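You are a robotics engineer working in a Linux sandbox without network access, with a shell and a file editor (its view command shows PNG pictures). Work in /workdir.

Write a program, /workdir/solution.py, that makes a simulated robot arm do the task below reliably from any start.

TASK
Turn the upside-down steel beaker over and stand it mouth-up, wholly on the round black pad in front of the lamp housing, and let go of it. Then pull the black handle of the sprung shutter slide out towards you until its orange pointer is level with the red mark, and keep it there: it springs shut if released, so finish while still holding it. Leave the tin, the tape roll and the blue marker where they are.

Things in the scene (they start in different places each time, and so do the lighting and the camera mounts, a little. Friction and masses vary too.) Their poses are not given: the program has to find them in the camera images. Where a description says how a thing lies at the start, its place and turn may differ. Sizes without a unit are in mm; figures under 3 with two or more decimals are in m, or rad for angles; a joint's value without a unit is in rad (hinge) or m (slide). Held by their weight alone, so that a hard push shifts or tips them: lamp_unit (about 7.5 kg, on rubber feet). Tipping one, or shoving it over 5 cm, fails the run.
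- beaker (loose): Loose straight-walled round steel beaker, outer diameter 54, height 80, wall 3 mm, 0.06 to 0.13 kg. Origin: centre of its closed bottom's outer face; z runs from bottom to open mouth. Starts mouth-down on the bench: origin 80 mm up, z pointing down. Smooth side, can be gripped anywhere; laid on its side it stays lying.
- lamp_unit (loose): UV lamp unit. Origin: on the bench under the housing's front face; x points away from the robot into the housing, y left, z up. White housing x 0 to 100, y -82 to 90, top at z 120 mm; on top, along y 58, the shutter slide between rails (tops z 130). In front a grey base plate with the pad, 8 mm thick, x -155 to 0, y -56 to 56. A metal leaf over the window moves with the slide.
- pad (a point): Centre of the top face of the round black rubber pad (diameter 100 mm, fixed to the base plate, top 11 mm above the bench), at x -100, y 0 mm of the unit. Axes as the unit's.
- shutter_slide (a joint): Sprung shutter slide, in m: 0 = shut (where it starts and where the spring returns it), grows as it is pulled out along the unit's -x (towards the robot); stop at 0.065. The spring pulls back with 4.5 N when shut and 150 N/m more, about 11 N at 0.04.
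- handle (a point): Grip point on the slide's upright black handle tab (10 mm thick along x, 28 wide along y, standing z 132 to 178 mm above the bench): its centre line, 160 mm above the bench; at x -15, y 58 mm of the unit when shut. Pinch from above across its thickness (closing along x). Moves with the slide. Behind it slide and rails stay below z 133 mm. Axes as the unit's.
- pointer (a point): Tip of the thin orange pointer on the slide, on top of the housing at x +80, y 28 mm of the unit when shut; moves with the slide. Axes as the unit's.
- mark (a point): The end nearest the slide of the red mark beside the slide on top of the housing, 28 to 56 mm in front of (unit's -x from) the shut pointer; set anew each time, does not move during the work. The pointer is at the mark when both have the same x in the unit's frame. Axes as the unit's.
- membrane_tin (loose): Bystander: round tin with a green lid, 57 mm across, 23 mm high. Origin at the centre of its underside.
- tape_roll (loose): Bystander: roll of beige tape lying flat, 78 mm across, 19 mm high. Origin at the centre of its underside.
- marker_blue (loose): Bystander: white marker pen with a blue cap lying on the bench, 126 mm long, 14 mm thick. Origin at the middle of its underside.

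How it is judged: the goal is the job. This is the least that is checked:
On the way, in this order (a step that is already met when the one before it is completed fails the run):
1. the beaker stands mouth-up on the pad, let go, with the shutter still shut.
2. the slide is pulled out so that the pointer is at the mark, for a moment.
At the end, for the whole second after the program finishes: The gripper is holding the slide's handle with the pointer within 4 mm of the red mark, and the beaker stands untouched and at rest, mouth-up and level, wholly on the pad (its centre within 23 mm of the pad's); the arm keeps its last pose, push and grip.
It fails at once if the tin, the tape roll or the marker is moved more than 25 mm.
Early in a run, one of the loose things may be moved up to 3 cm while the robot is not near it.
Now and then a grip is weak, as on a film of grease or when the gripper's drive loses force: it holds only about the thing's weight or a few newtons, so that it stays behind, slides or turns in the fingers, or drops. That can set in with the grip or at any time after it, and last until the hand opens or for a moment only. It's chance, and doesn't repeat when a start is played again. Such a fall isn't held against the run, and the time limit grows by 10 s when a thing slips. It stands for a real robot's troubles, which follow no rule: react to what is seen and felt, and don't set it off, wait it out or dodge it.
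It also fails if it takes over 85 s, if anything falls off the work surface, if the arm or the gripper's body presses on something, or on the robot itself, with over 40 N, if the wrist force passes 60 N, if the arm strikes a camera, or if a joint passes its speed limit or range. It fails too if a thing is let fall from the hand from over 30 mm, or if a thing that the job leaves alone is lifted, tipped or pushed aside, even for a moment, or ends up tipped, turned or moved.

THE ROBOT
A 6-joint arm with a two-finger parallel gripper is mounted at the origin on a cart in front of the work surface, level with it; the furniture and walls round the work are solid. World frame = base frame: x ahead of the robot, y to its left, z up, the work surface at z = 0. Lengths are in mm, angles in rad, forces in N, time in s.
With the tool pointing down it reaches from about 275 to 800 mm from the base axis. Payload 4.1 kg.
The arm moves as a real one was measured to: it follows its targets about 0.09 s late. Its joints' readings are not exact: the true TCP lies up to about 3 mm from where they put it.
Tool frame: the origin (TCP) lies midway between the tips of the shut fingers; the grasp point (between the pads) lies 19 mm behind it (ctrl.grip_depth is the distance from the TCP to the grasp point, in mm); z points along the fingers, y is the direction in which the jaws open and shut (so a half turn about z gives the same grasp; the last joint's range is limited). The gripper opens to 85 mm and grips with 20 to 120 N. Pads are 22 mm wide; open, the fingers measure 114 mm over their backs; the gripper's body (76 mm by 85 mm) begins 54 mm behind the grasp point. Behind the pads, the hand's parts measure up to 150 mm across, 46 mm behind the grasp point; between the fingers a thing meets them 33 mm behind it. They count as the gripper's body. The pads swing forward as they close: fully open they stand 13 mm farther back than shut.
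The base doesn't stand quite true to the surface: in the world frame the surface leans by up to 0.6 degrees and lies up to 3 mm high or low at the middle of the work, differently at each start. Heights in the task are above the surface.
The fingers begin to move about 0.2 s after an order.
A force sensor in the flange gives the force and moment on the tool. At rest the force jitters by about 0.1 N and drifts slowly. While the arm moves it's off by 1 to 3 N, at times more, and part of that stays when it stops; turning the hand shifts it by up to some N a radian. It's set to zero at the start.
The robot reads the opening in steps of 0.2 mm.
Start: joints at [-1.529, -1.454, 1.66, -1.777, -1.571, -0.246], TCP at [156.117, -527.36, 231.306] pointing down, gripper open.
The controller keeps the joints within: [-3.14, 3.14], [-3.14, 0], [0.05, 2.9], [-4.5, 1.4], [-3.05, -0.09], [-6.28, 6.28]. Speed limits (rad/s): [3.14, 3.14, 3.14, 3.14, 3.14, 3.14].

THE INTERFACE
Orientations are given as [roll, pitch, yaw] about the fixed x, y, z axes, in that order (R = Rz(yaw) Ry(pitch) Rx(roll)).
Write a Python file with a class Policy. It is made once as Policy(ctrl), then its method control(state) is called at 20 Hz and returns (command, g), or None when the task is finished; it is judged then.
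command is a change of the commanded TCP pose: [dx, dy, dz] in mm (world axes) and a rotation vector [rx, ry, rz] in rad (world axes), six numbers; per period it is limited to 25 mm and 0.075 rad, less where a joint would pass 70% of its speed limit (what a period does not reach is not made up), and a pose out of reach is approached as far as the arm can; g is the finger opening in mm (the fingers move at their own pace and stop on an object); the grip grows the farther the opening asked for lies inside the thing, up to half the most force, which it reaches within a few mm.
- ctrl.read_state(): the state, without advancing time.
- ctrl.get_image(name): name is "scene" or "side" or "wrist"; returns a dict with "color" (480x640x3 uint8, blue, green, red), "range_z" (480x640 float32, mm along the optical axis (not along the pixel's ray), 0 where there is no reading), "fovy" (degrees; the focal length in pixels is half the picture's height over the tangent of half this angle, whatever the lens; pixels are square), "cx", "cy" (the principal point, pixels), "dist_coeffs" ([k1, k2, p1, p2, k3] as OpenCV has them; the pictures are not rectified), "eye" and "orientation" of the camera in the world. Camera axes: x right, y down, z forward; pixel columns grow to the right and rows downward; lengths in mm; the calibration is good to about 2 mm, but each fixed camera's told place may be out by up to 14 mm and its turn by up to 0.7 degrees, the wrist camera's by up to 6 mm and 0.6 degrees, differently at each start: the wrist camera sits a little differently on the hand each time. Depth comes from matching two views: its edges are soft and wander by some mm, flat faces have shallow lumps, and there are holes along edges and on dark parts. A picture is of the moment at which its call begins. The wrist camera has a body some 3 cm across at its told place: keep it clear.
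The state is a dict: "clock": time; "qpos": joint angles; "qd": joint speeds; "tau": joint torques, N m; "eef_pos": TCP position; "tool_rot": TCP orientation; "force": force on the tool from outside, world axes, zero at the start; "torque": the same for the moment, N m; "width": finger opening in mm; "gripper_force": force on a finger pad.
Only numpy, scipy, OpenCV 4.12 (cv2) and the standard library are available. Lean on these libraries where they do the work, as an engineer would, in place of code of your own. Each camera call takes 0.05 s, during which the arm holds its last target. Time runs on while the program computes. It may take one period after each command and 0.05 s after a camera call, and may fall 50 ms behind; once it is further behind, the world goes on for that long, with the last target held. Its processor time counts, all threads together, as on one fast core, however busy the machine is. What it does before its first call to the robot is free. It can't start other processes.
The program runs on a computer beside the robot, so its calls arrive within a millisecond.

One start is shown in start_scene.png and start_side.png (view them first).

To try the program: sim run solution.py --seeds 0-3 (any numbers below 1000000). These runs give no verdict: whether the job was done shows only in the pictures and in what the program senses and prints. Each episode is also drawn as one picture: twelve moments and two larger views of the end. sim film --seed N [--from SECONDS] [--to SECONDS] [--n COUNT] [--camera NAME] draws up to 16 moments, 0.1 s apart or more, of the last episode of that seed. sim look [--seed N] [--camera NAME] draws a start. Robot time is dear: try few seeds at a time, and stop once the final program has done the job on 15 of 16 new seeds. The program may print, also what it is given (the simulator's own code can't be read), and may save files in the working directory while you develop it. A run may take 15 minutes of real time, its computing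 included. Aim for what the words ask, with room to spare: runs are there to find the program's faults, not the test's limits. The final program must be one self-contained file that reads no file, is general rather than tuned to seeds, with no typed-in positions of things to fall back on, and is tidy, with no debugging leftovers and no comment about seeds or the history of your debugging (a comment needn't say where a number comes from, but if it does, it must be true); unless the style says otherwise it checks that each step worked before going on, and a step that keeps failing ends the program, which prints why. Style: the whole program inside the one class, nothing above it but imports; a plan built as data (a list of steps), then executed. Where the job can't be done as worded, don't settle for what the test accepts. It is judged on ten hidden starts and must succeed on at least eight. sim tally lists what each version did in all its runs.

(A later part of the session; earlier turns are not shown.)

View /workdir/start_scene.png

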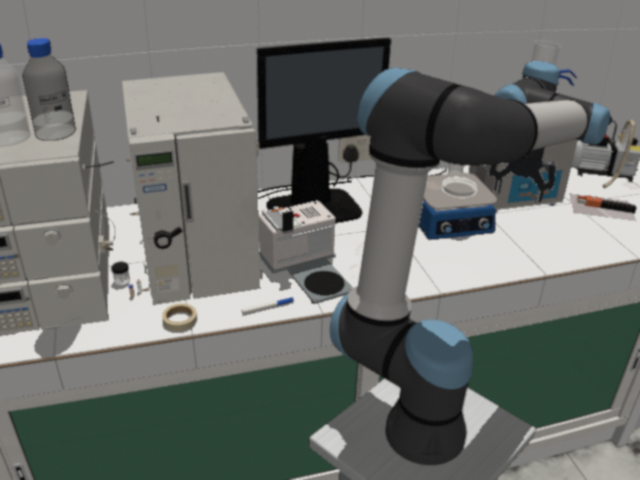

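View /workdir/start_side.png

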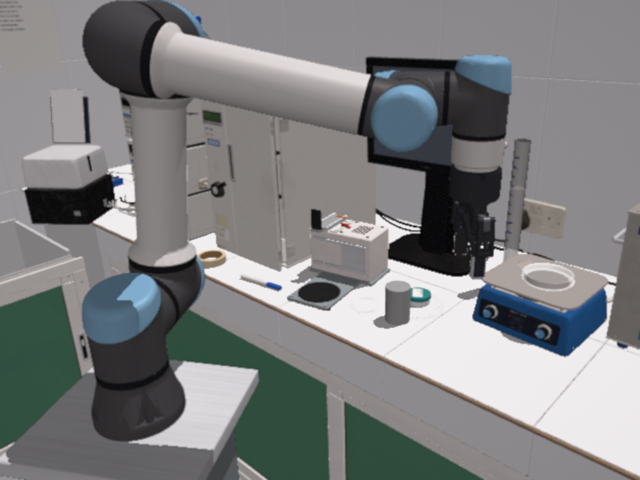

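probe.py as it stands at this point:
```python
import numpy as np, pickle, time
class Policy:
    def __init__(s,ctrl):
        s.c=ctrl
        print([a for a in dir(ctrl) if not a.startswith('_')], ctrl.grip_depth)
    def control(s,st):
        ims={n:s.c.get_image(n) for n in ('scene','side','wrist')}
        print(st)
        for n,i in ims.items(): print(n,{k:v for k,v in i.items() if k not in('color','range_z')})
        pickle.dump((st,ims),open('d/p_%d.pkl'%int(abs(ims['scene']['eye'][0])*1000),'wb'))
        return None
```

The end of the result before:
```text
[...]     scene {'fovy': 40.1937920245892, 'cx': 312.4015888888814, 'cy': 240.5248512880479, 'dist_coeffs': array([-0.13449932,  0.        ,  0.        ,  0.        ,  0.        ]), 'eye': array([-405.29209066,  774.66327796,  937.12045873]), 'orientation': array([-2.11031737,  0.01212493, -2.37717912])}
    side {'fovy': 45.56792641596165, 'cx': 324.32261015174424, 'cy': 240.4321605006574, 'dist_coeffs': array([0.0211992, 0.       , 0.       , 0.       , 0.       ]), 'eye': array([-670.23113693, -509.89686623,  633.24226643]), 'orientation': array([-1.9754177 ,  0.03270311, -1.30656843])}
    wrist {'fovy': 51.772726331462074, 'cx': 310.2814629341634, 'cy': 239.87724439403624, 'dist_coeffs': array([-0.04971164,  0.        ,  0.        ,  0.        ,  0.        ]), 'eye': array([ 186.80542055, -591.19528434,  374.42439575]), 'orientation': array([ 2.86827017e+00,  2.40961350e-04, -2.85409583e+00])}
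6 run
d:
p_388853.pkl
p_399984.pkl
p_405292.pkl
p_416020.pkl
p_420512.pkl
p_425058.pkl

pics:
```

```bash
cd /workdir; cat > u.py <<'E'
import numpy as np, cv2, pickle, glob
from scipy.spatial.transform import Rotation as Rot
def cloud(im):
    f=240/np.tan(np.radians(im['fovy'])/2)
    K=np.array([[f,0,im['cx']],[0,f,im['cy']],[0,0,1]])
    uv=np.stack(np.meshgrid(np.arange(640.),np.arange(480.)),-1).reshape(-1,1,2)
    n=cv2.undistortPoints(uv,K,im['dist_coeffs']).reshape(480,640,2)
    r=np.dstack([n,np.ones((480,640))])
    R=Rot.from_euler('xyz',im['orientation']).as_matrix()
    return (r*im['range_z'][...,None])@R.T+im['eye'], im['range_z']>0
def top(ims,x0=100,x1=1000,y0=-800,y1=700,s=2,zmax=700):
    H,W=int((x1-x0)/s),int((y1-y0)/s)
    col=np.zeros((H,W,3),np.uint8);h=np.full((H,W),-50.)
    P=[];C=[]
    for im in ims:
        p,v=cloud(im);P.append(p[v]);C.append(im['color'][v])
    P=np.vstack(P);C=np.vstack(C);o=np.argsort(P[:,2]);P=P[o];C=C[o]
    i=((x1-P[:,0])/s).astype(int);j=((y1-P[:,1])/s).astype(int)
    k=(i>=0)&(i<H)&(j>=0)&(j<W)&(P[:,2]<zmax)&(P[:,2]>-50)
    col[i[k],j[k]]=C[k];h[i[k],j[k]]=P[k,2]
    return col,h
E
python3 -c "
from u import *
fs=sorted(glob.glob('d/p_*'))
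D=[pickle.load(open(f,'rb'))[1] for f in fs]
cv2.imwrite('a.png',np.vstack([np.hstack([cv2.resize(d['side']['color'][150:390,170:530],None,fx=1.6,fy=1.6) for d in D[i:i+3]]) for i in(0,3)]+[np.hstack([cv2.resize(d['scene']['color'][130:370,130:490],None,fx=1.6,fy=1.6) for d in D[i:i+3]]) for i in(0,3)]))
o=[]
for d in D[:3]:
  c,h=top(d.values(),s=3)
  hh=cv2.applyColorMap(np.clip((h+50)/2,0,255).astype(np.uint8),cv2.COLORMAP_JET)
  for a in(c,hh):
    for y in range(-800,700,100): a[::3,int((699-y)/3)]=(0,255,0) if y else (0,0,255)
    for x in range(100,1000,100): a[int((999-x)/3),::3]=(0,255,0) if x!=500 else (0,0,255)
  o.append(np.hstack([c,hh]))
cv2.imwrite('b.png',cv2.resize(np.vstack(o),None,fx=1.6,fy=1.6))
cv2.imwrite('c.png',D[0]['wrist']['color'])
"
```

View /workdir/a.png

View /workdir/b.png

View /workdir/c.png

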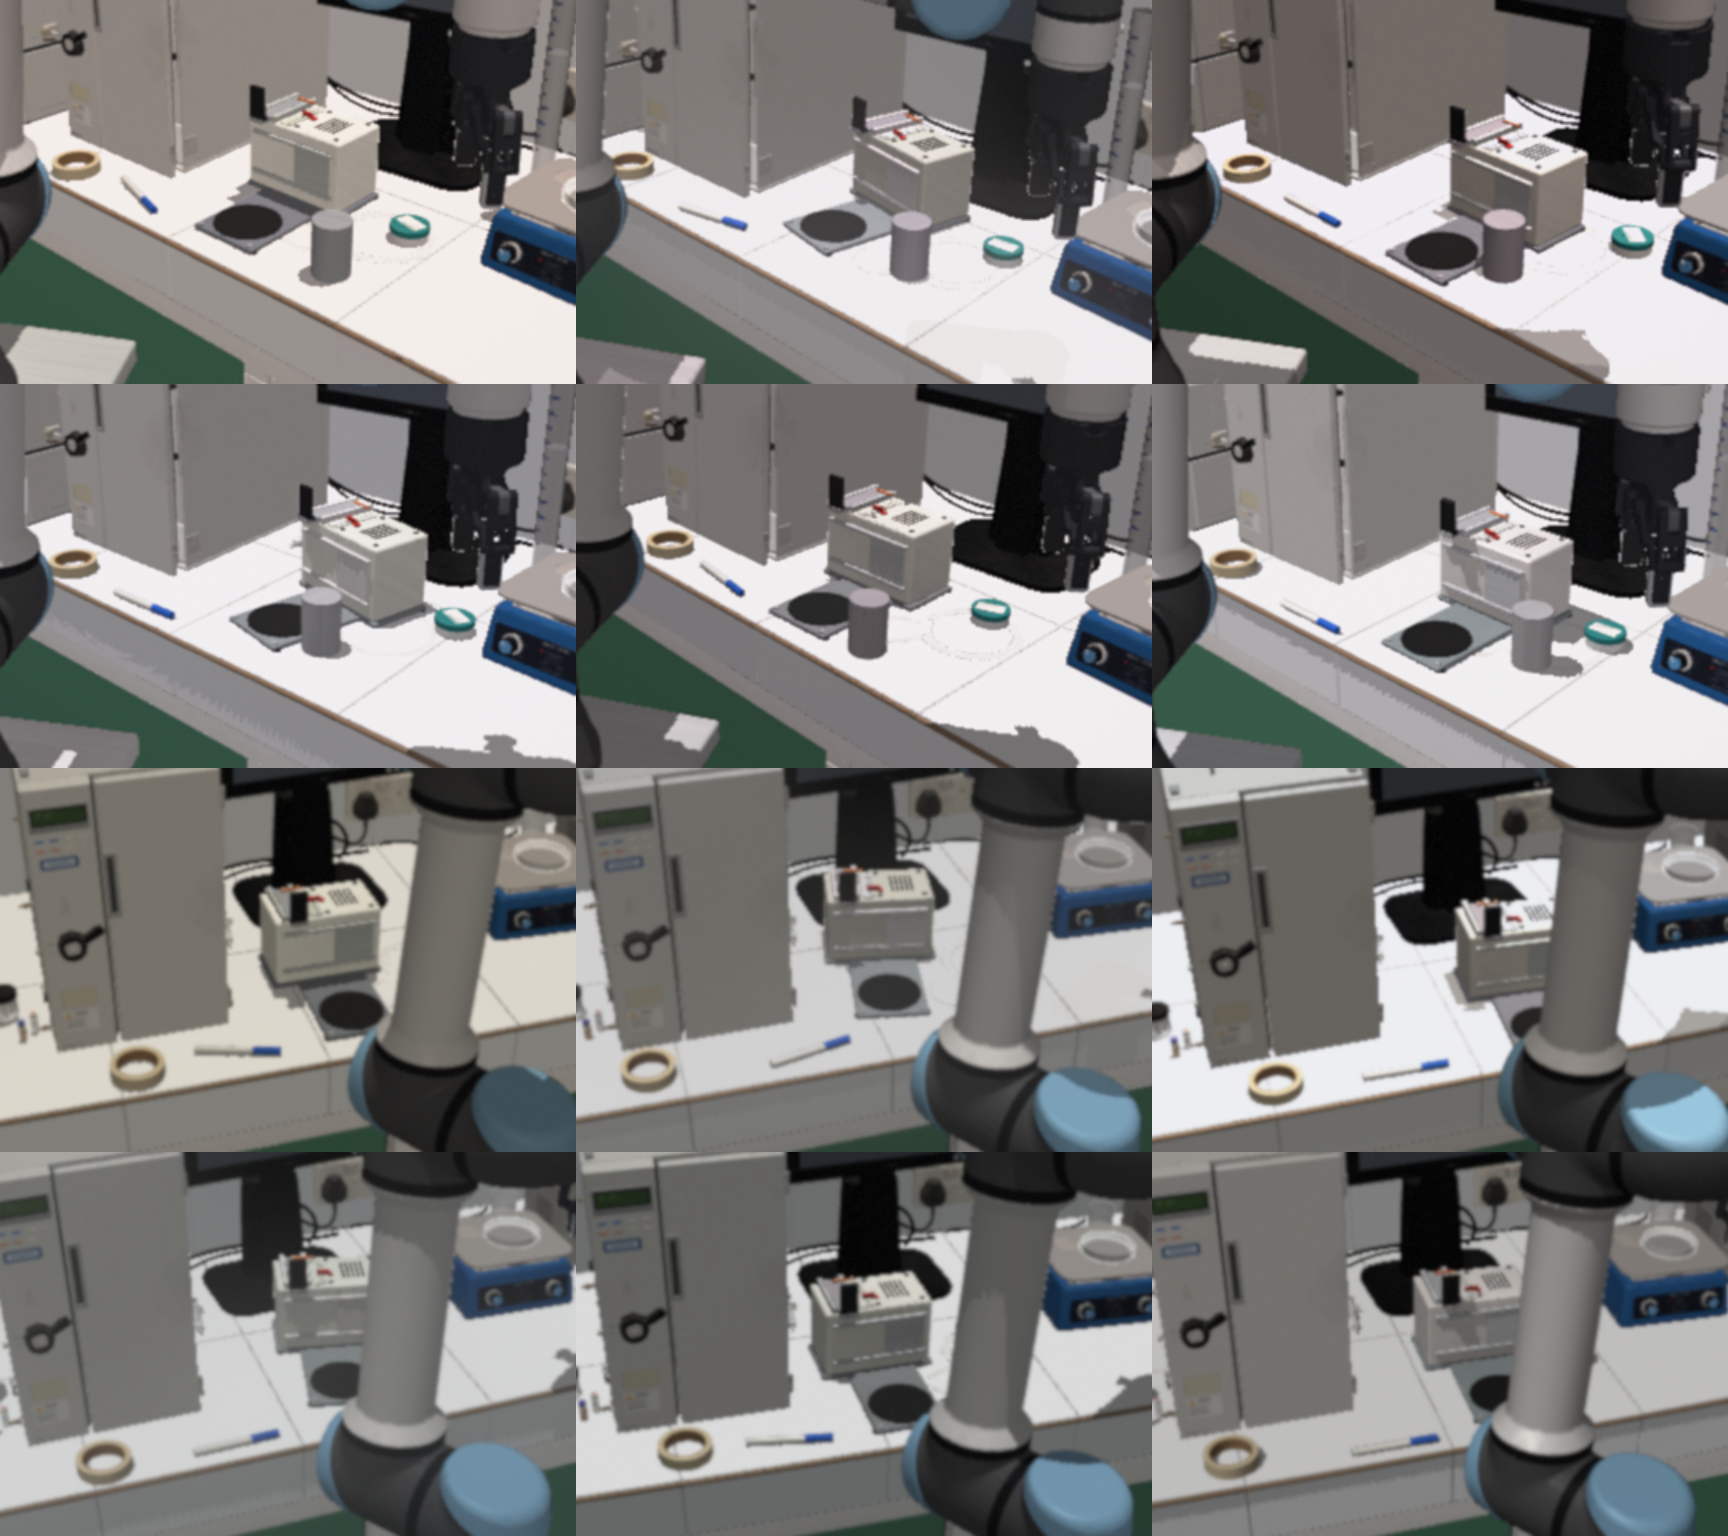

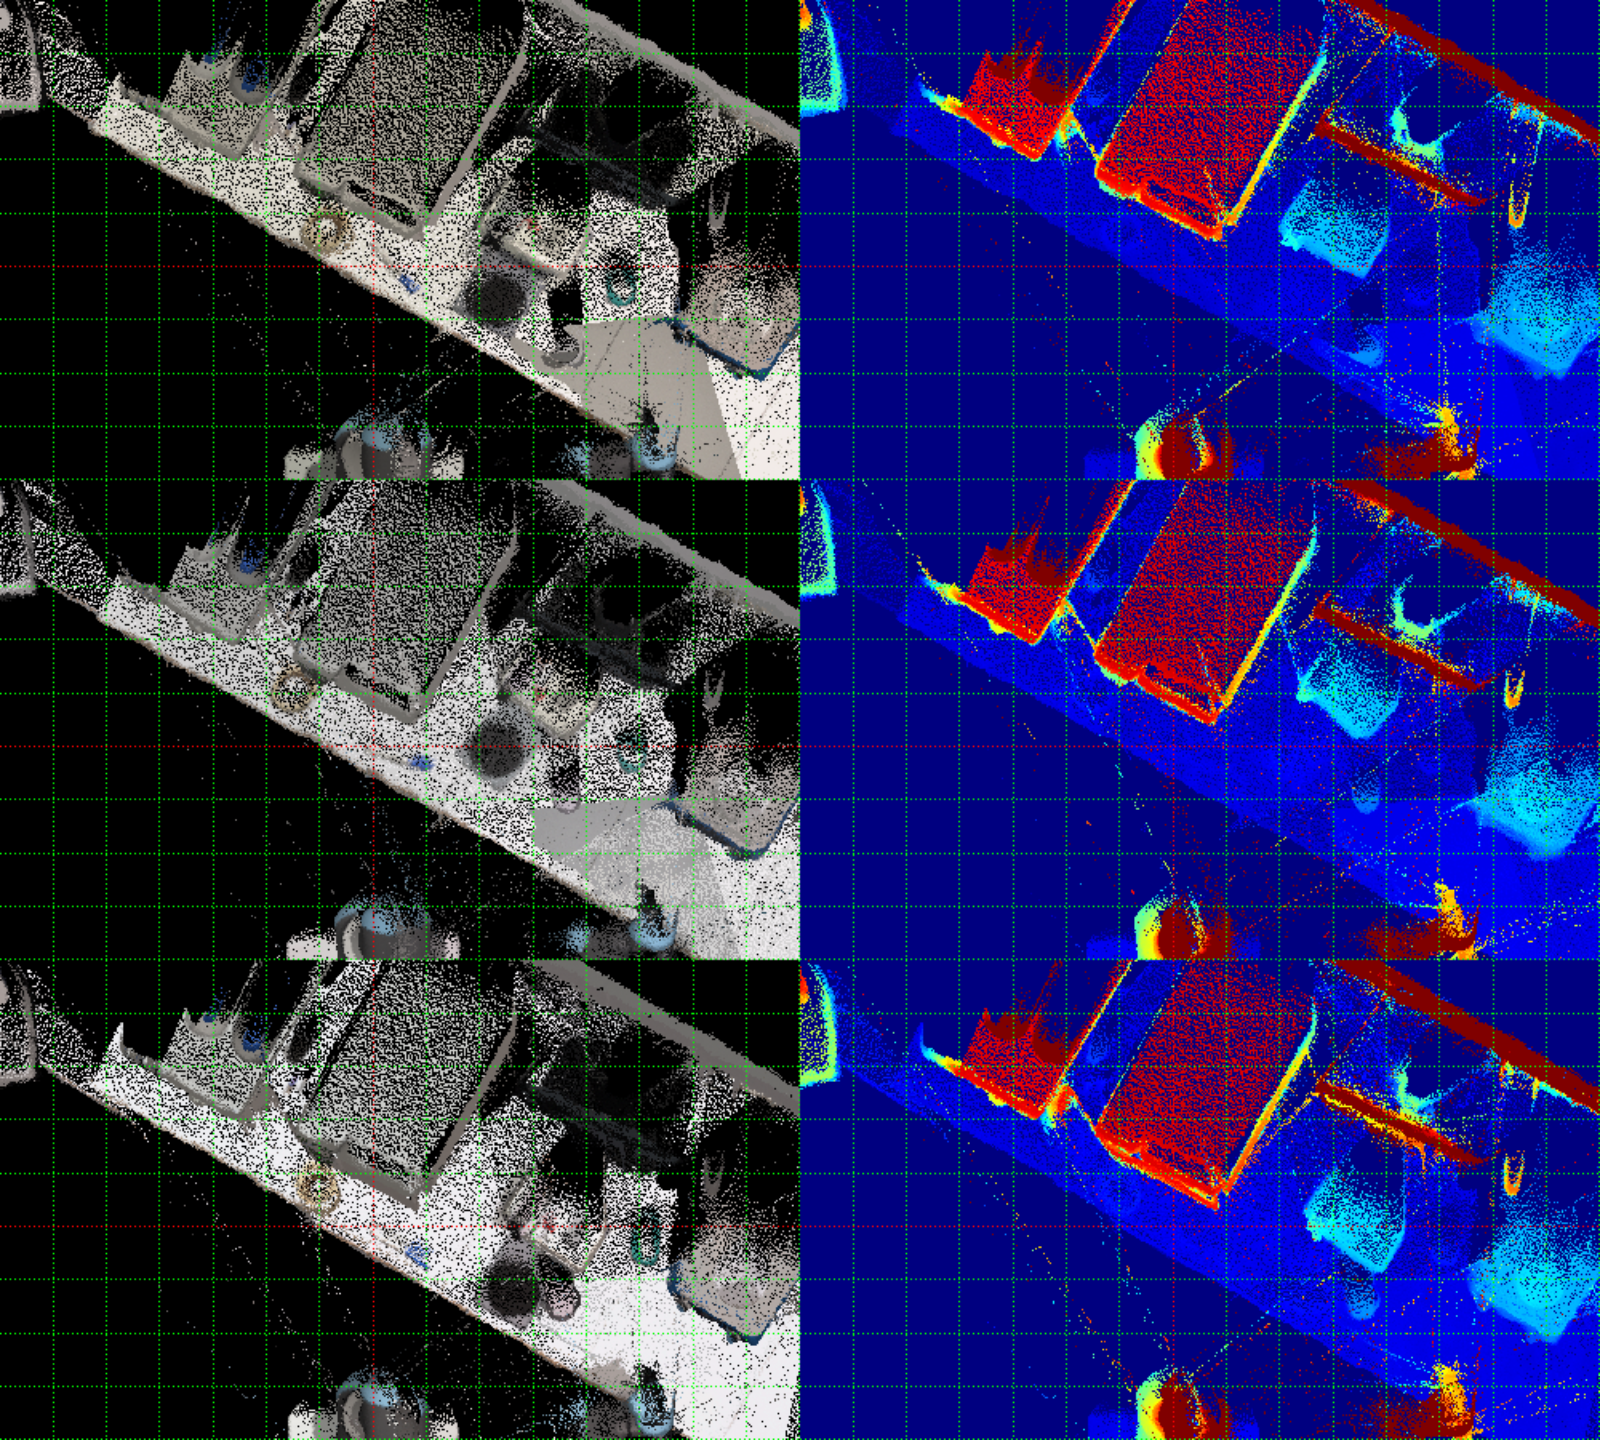

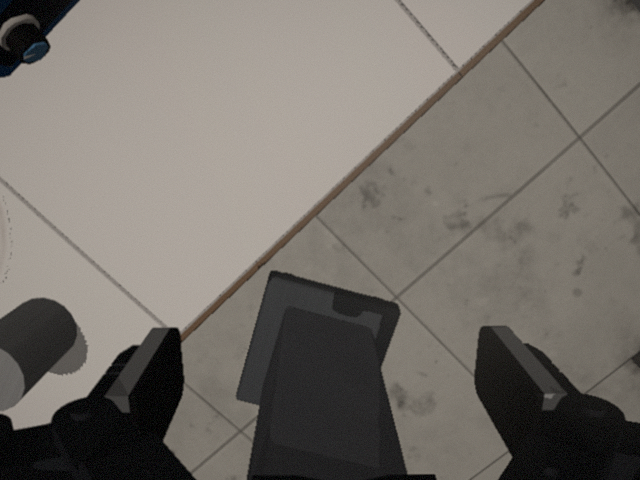

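```bash
cd /workdir; cat > k.py <<'E'
from u import *
def fk(q):
    T=np.diag([-1.,-1,1,1]);o=[]
    for t,d,a,al in zip(q,[162.5,0,0,133.3,99.7,99.6],[0,-425,-392.2,0,0,0],np.array([1,0,0,1,-1,0])*np.pi/2):
        c,s,ca,sa=np.cos(t),np.sin(t),np.cos(al),np.sin(al)
        T=T@np.array([[c,-s*ca,s*sa,a*c],[s,c*ca,-c*sa,a*s],[0,sa,ca,d],[0,0,0,1]]);o.append(T)
    return o
if __name__=='__main__':
  D=[pickle.load(open(f,'rb')) for f in sorted(glob.glob('d/p_*'))]
  st=D[0][0];T=fk(st['qpos'])[-1]
  print(T[:3,:3].T@(st['eef_pos']-T[:3,3]));print((T[:3,:3].T@Rot.from_euler('xyz',st['tool_rot']).as_matrix()).round(4))
  cv2.imwrite('a.png',np.vstack([np.hstack([d[1]['wrist']['color'][280:] for d in D[i:i+2]]) for i in (0,2,4)]+[np.hstack([cv2.applyColorMap(np.clip(d[1]['wrist']['range_z'][280:],0,255).astype(np.uint8),2) for d in D[:2]])]))
E
python3 k.py
cat > probe.py <<'E'
import numpy as np, pickle, cv2
from scipy.spatial.transform import Rotation as Rot
class Policy:
    def __init__(s,ctrl):
        s.c=ctrl;s.g=s.run();s.w=85;s.L=[]
    def control(s,st):
        s.st=st
        return next(s.g,None)
    def move(s,p,yaw):
        R=Rot.from_euler('xyz',[np.pi,0,yaw])
        d=np.r_[p-s.st['eef_pos'],(R*Rot.from_euler('xyz',s.st['tool_rot']).inv()).as_rotvec()]
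        n=int(max(np.linalg.norm(d[:3])/11,np.linalg.norm(d[3:])/.045,10))
        for k in np.diff(.5-.5*np.cos(np.linspace(0,np.pi,n+1))): yield d*k,s.w
        for i in range(8):
            yield np.zeros(6),s.w
            if i in(2,4,7):print(i,(p-s.st['eef_pos']).round(2),s.st['force'].round(1))
    def snap(s): s.L.append((s.st,{n:s.c.get_image(n) for n in ('scene','side','wrist')}))
    def run(s):
        s.snap();im=s.L[0][1]['side']
        f=240/np.tan(np.radians(im['fovy'])/2);R=Rot.from_euler('xyz',im['orientation']).as_matrix()
        best=[]
        for c in cv2.findContours((im['color'].max(2)<70).astype(np.uint8),cv2.RETR_LIST,cv2.CHAIN_APPROX_NONE)[0]:
            if len(c)<40: continue
            r=np.c_[(c[:,0]-[im['cx'],im['cy']])/f,np.ones(len(c))]@R.T
            p=(im['eye']+r*((11-im['eye'][2])/r[:,2:]))[:,:2].astype(np.float32)
            ce,ra=cv2.minEnclosingCircle(p)
            if 40<ra<60:best.append((cv2.contourArea(p)/np.pi/ra**2,ce,ra))
        print(best);p=np.r_[max(best)[1],0]
        u=np.array([.866,-.5,0]);v=np.array([.5,.866,0]);z=np.array([0,0,1])
        yield from s.move(p-110*v+330*z+20*u,-.52);s.snap()
        yield from s.move(p-130*v+170*z-20*u,-.52);s.snap()
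        yield from s.move(p-60*v+260*z,-.52);s.snap()
        yield from s.move(p+50*v+260*z+70*u,-2.09);s.snap()
        s.w=0
        for i in range(25):
            yield np.zeros(6),s.w
            print(s.st['width'],round(s.st['gripper_force'],1),end='; ')
        s.snap()
        pickle.dump(s.L,open('d/q_%d.pkl'%int(abs(s.L[0][1]['scene']['eye'][0])*1000),'wb'))
E
sim run probe.py --seeds 0-3
python3 -c "
from u import *
D=[pickle.load(open(f,'rb')) for f in sorted(glob.glob('d/q_*'))]
cv2.imwrite('b.png',np.vstack([np.hstack([d[i][1]['wrist']['color'] for i in (1,2,4)]) for d in D[:3]]))
def h(im):
  p,v=cloud(im);a=cv2.applyColorMap(np.clip(p[...,2]*1.3+25,0,255).astype(np.uint8),cv2.COLORMAP_TURBO);a[~v]=0;return a
cv2.imwrite('c.png',np.vstack([np.hstack([h(d[i][1]['wrist']) for i in (1,2,4)]) for d in D[:3]]))
"
```

View /workdir/a.png

View /workdir/b.png

View /workdir/c.png

```text
[ -0.65351149  -0.27163772 173.25898804]
[[ 0.  1.  0.]
 [-1.  0. -0.]
 [-0. -0.  1.]]
seed 0: ran (9.2 s)
  peaks (forces smoothed over 0.04 s; joint_speed as a share of its limit): {'wrist_N': 2.24, 'joint_speed': 0.53}
  printed:
    [(0.007310137386492661, (128.17730712890625, 226.60989379882812), 53.6908073425293), (0.005669182296256947, (248.59104919433594, 331.1914978027344), 53.95121383666992), (0.7679671761342133, (402.1457214355469, -275.9511413574219), 46.49828338623047)]
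    2 [-0.04  0.   -0.02] [-4.3 -0.2 -0.6]
    4 [-0.03 -0.01  0.01] [-4.4 -0.1 -0.8]
    7 [-0.01 -0.   -0.  ] [-3.8 -0.3 -0.8]
    2 [ 0.06 -0.07  0.04] [-4.2 -0.7 -0.5]
    4 [ 0.02 -0.    0.01] [-4.1 -0.9 -0.3]
    7 [0.01 0.   0.01] [-4.2 -0.8 -0.4]
    2 [-0.07  0.1  -0.1 ] [-4.4 -1.  -0.2]
    4 [-0.06  0.   -0.07] [-4.5 -1.  -0.4]
    7 [-0.02  0.01 -0.03] [-4.7 -1.1 -0.3]
    2 [ 0.02 -0.    0.04] [ 3.2 -1.6 -0.4]
    4 [ 0.   -0.01  0.02] [ 3.3 -1.9 -0.5]
    7 [0.02 0.01 0.03] [ 3.3 -1.8 -0.4]
    85.0 0.0; 85.0 0.0; 85.0 0.0; 85.0 0.0; 79.39 0.0; 72.76 0.0; 65.79 0.0; 58.650000000000006 0.0; 51.17000000000001 0.0; 43.52 0.0; 35.7 0.0; 27.71 0.0; 19.720000000000002 0.0; 11.9 0.0; 4.25 0.0; 0.17 0.0; 0.0 0.0; 0.0 0.0; 0.0 0.0; 0.0 0.0; 0.0 0.0; 0.0 0.0; 0.0 0.0; 0.0 0.0; 0.0 0.0; 
seed 1: ran (9.35 s)
  peaks (forces smoothed over 0.04 s; joint_speed as a share of its limit): {'wrist_N': 2.23, 'joint_speed': 0.53}
  printed:
    [(0.26081682315758115, (-87.42362213134766, -198.8845672607422), 54.17961502075195), (0.9046761625156967, (418.9849548339844, -241.29269409179688), 48.269447326660156)]
    2 [-0.03 -0.01 -0.01] [1.9 3.  0. ]
    4 [-0.02 -0.02 -0.  ] [ 1.8  2.7 -0. ]
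    7 [-0.01 -0.01 -0.01] [ 2.1  2.7 -0.2]
    2 [ 0.06 -0.07  0.01] [ 1.2  2.7 -0. ]
    4 [ 0.03 -0.01  0.05] [1.3 2.7 0.3]
    7 [ 0.01  0.   -0.01] [1.4 3.  0.4]
    2 [-0.08  0.07 -0.06] [1.6 2.9 0.1]
    4 [-0.05 -0.01 -0.02] [ 1.2  2.8 -0.4]
    7 [ 0.01 -0.    0.02] [ 1.4  2.7 -0.2]
    2 [ 0.   -0.01  0.01] [-3.4 -0.1 -0. ]
    4 [-0.01 -0.   -0.03] [-3.5 -0.5 -0.5]
    7 [-0.01 -0.   -0.  ] [-3.6 -0.3 -0.2]
    85.0 0.0; 85.0 0.0; 85.0 0.0; 85.0 0.0; 79.39 0.0; 72.76 0.0; 65.79 0.0; 58.650000000000006 0.0; 51.17000000000001 0.0; 43.52 0.0; 35.7 0.0; 27.71 0.0; 19.720000000000002 0.0; 11.9 0.0; 4.25 0.0; 0.17 0.0; 0.0 0.0; 0.0 0.0; 0.0 0.0; 0.0 0.0; 0.0 0.0; 0.0 0.0; 0.0 0.0; 0.0 0.0; 0.0 0.0; 
seed 2: ran (9.4 s)
  peaks (forces smoothed over 0.04 s; joint_speed as a share of its limit): {'wrist_N': 2.26, 'joint_speed': 0.53}
  printed:
    [(0.26207724141874505, (-59.59667205810547, -178.5995635986328), 41.0065803527832), (0.911582284991117, (430.75091552734375, -249.5034637451172), 50.32823944091797)]
    2 [-0.02  0.01 -0.02] [-0.4  0.3  0.1]
    4 [-0.01 -0.01 -0.01] [-0.6  0.3 -0.1]
    7 [ 0.    0.   -0.03] [-0.5  0.2 -0.2]
    2 [ 0.05 -0.07  0.05] [ 0.4  0.7 -0.3]
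    4 [ 0.02 -0.01  0.05] [ 0.2  0.7 -0.6]
    7 [-0.    0.02  0.01] [ 0.4  0.4 -0.3]
    2 [-0.05  0.05 -0.06] [ 0.7  0.1 -0.2]
    4 [-0.05 -0.03 -0.05] [ 0.4  0.3 -0.1]
    7 [ 0.01 -0.01  0.  ] [ 0.6 -0.1 -0. ]
    2 [ 0.01 -0.02  0.06] [-0.1 -1.6 -0.3]
    4 [-0.02 -0.01  0.  ] [-0.6 -1.7 -0.1]
    7 [-0.   -0.01  0.  ] [-0.2 -1.5 -0.2]
    85.0 0.0; 85.0 0.0; 85.0 0.0; 85.0 0.0; 79.39 0.0; 72.76 0.0; 65.79 0.0; 58.650000000000006 0.0; 51.17000000000001 0.0; 43.52 0.0; 35.7 0.0; 27.71 0.0; 19.720000000000002 0.0; 11.9 0.0; 4.25 0.0; 0.17 0.0; 0.0 0.0; 0.0 0.0; 0.0 0.0; 0.0 0.0; 0.0 0.0; 0.0 0.0; 0.0 0.0; 0.0 0.0; 0.0 0.0; 
seed 3: ran (9.5 s)
  peaks (forces smoothed over 0.04 s; joint_speed as a share of its limit): {'wrist_N': 2.25, 'joint_speed': 0.53}
  printed:
    [(0.8554528932876134, (433.8402404785156, -208.08660888671875), 49.512794494628906)]
    2 [-0.02  0.01 -0.01] [-1.4 -0.2 -0.7]
    4 [-0.   -0.01 -0.  ] [-1.5 -0.7 -0.5]
    7 [-0.   -0.01 -0.01] [-1.2 -0.4 -0.5]
    2 [ 0.06 -0.06  0.01] [-0.7 -0.3 -0.8]
    4 [ 0.03 -0.02  0.04] [-0.3  0.1 -0.7]
    7 [ 0.02 -0.    0.  ] [-0.4 -0.1 -0.6]
    2 [-0.06  0.06 -0.04] [-1.2 -0.3 -0.4]
    4 [-0.04 -0.   -0.02] [-1.5  0.1 -0.5]
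    7 [-0.01  0.01  0.01] [-1.4 -0.3 -0.2]
    2 [ 0.01 -0.01  0.01] [ 0.4 -1.1 -0.5]
    4 [ 0.01 -0.02  0.01] [ 0.3 -0.9 -0.4]
    7 [ 0.01 -0.    0.  ] [ 0.3 -1.2 -0.3]
    85.0 0.0; 85.0 0.0; 85.0 0.0; 85.0 0.0; 79.39 0.0; 72.76 0.0; 65.79 0.0; 58.650000000000006 0.0; 51.17000000000001 0.0; 43.52 0.0; 35.7 0.0; 27.71 0.0; 19.720000000000002 0.0; 11.9 0.0; 4.25 0.0; 0.17 0.0; 0.0 0.0; 0.0 0.0; 0.0 0.0; 0.0 0.0; 0.0 0.0; 0.0 0.0; 0.0 0.0; 0.0 0.0; 0.0 0.0; 
seed 0 drawn, picture: /workdir/pics/film_10_0.png
seed 1 drawn, picture: /workdir/pics/film_10_1.png
seed 2 drawn, picture: /workdir/pics/film_10_2.png
seed 3 drawn, picture: /workdir/pics/film_10_3.png
4 run
```

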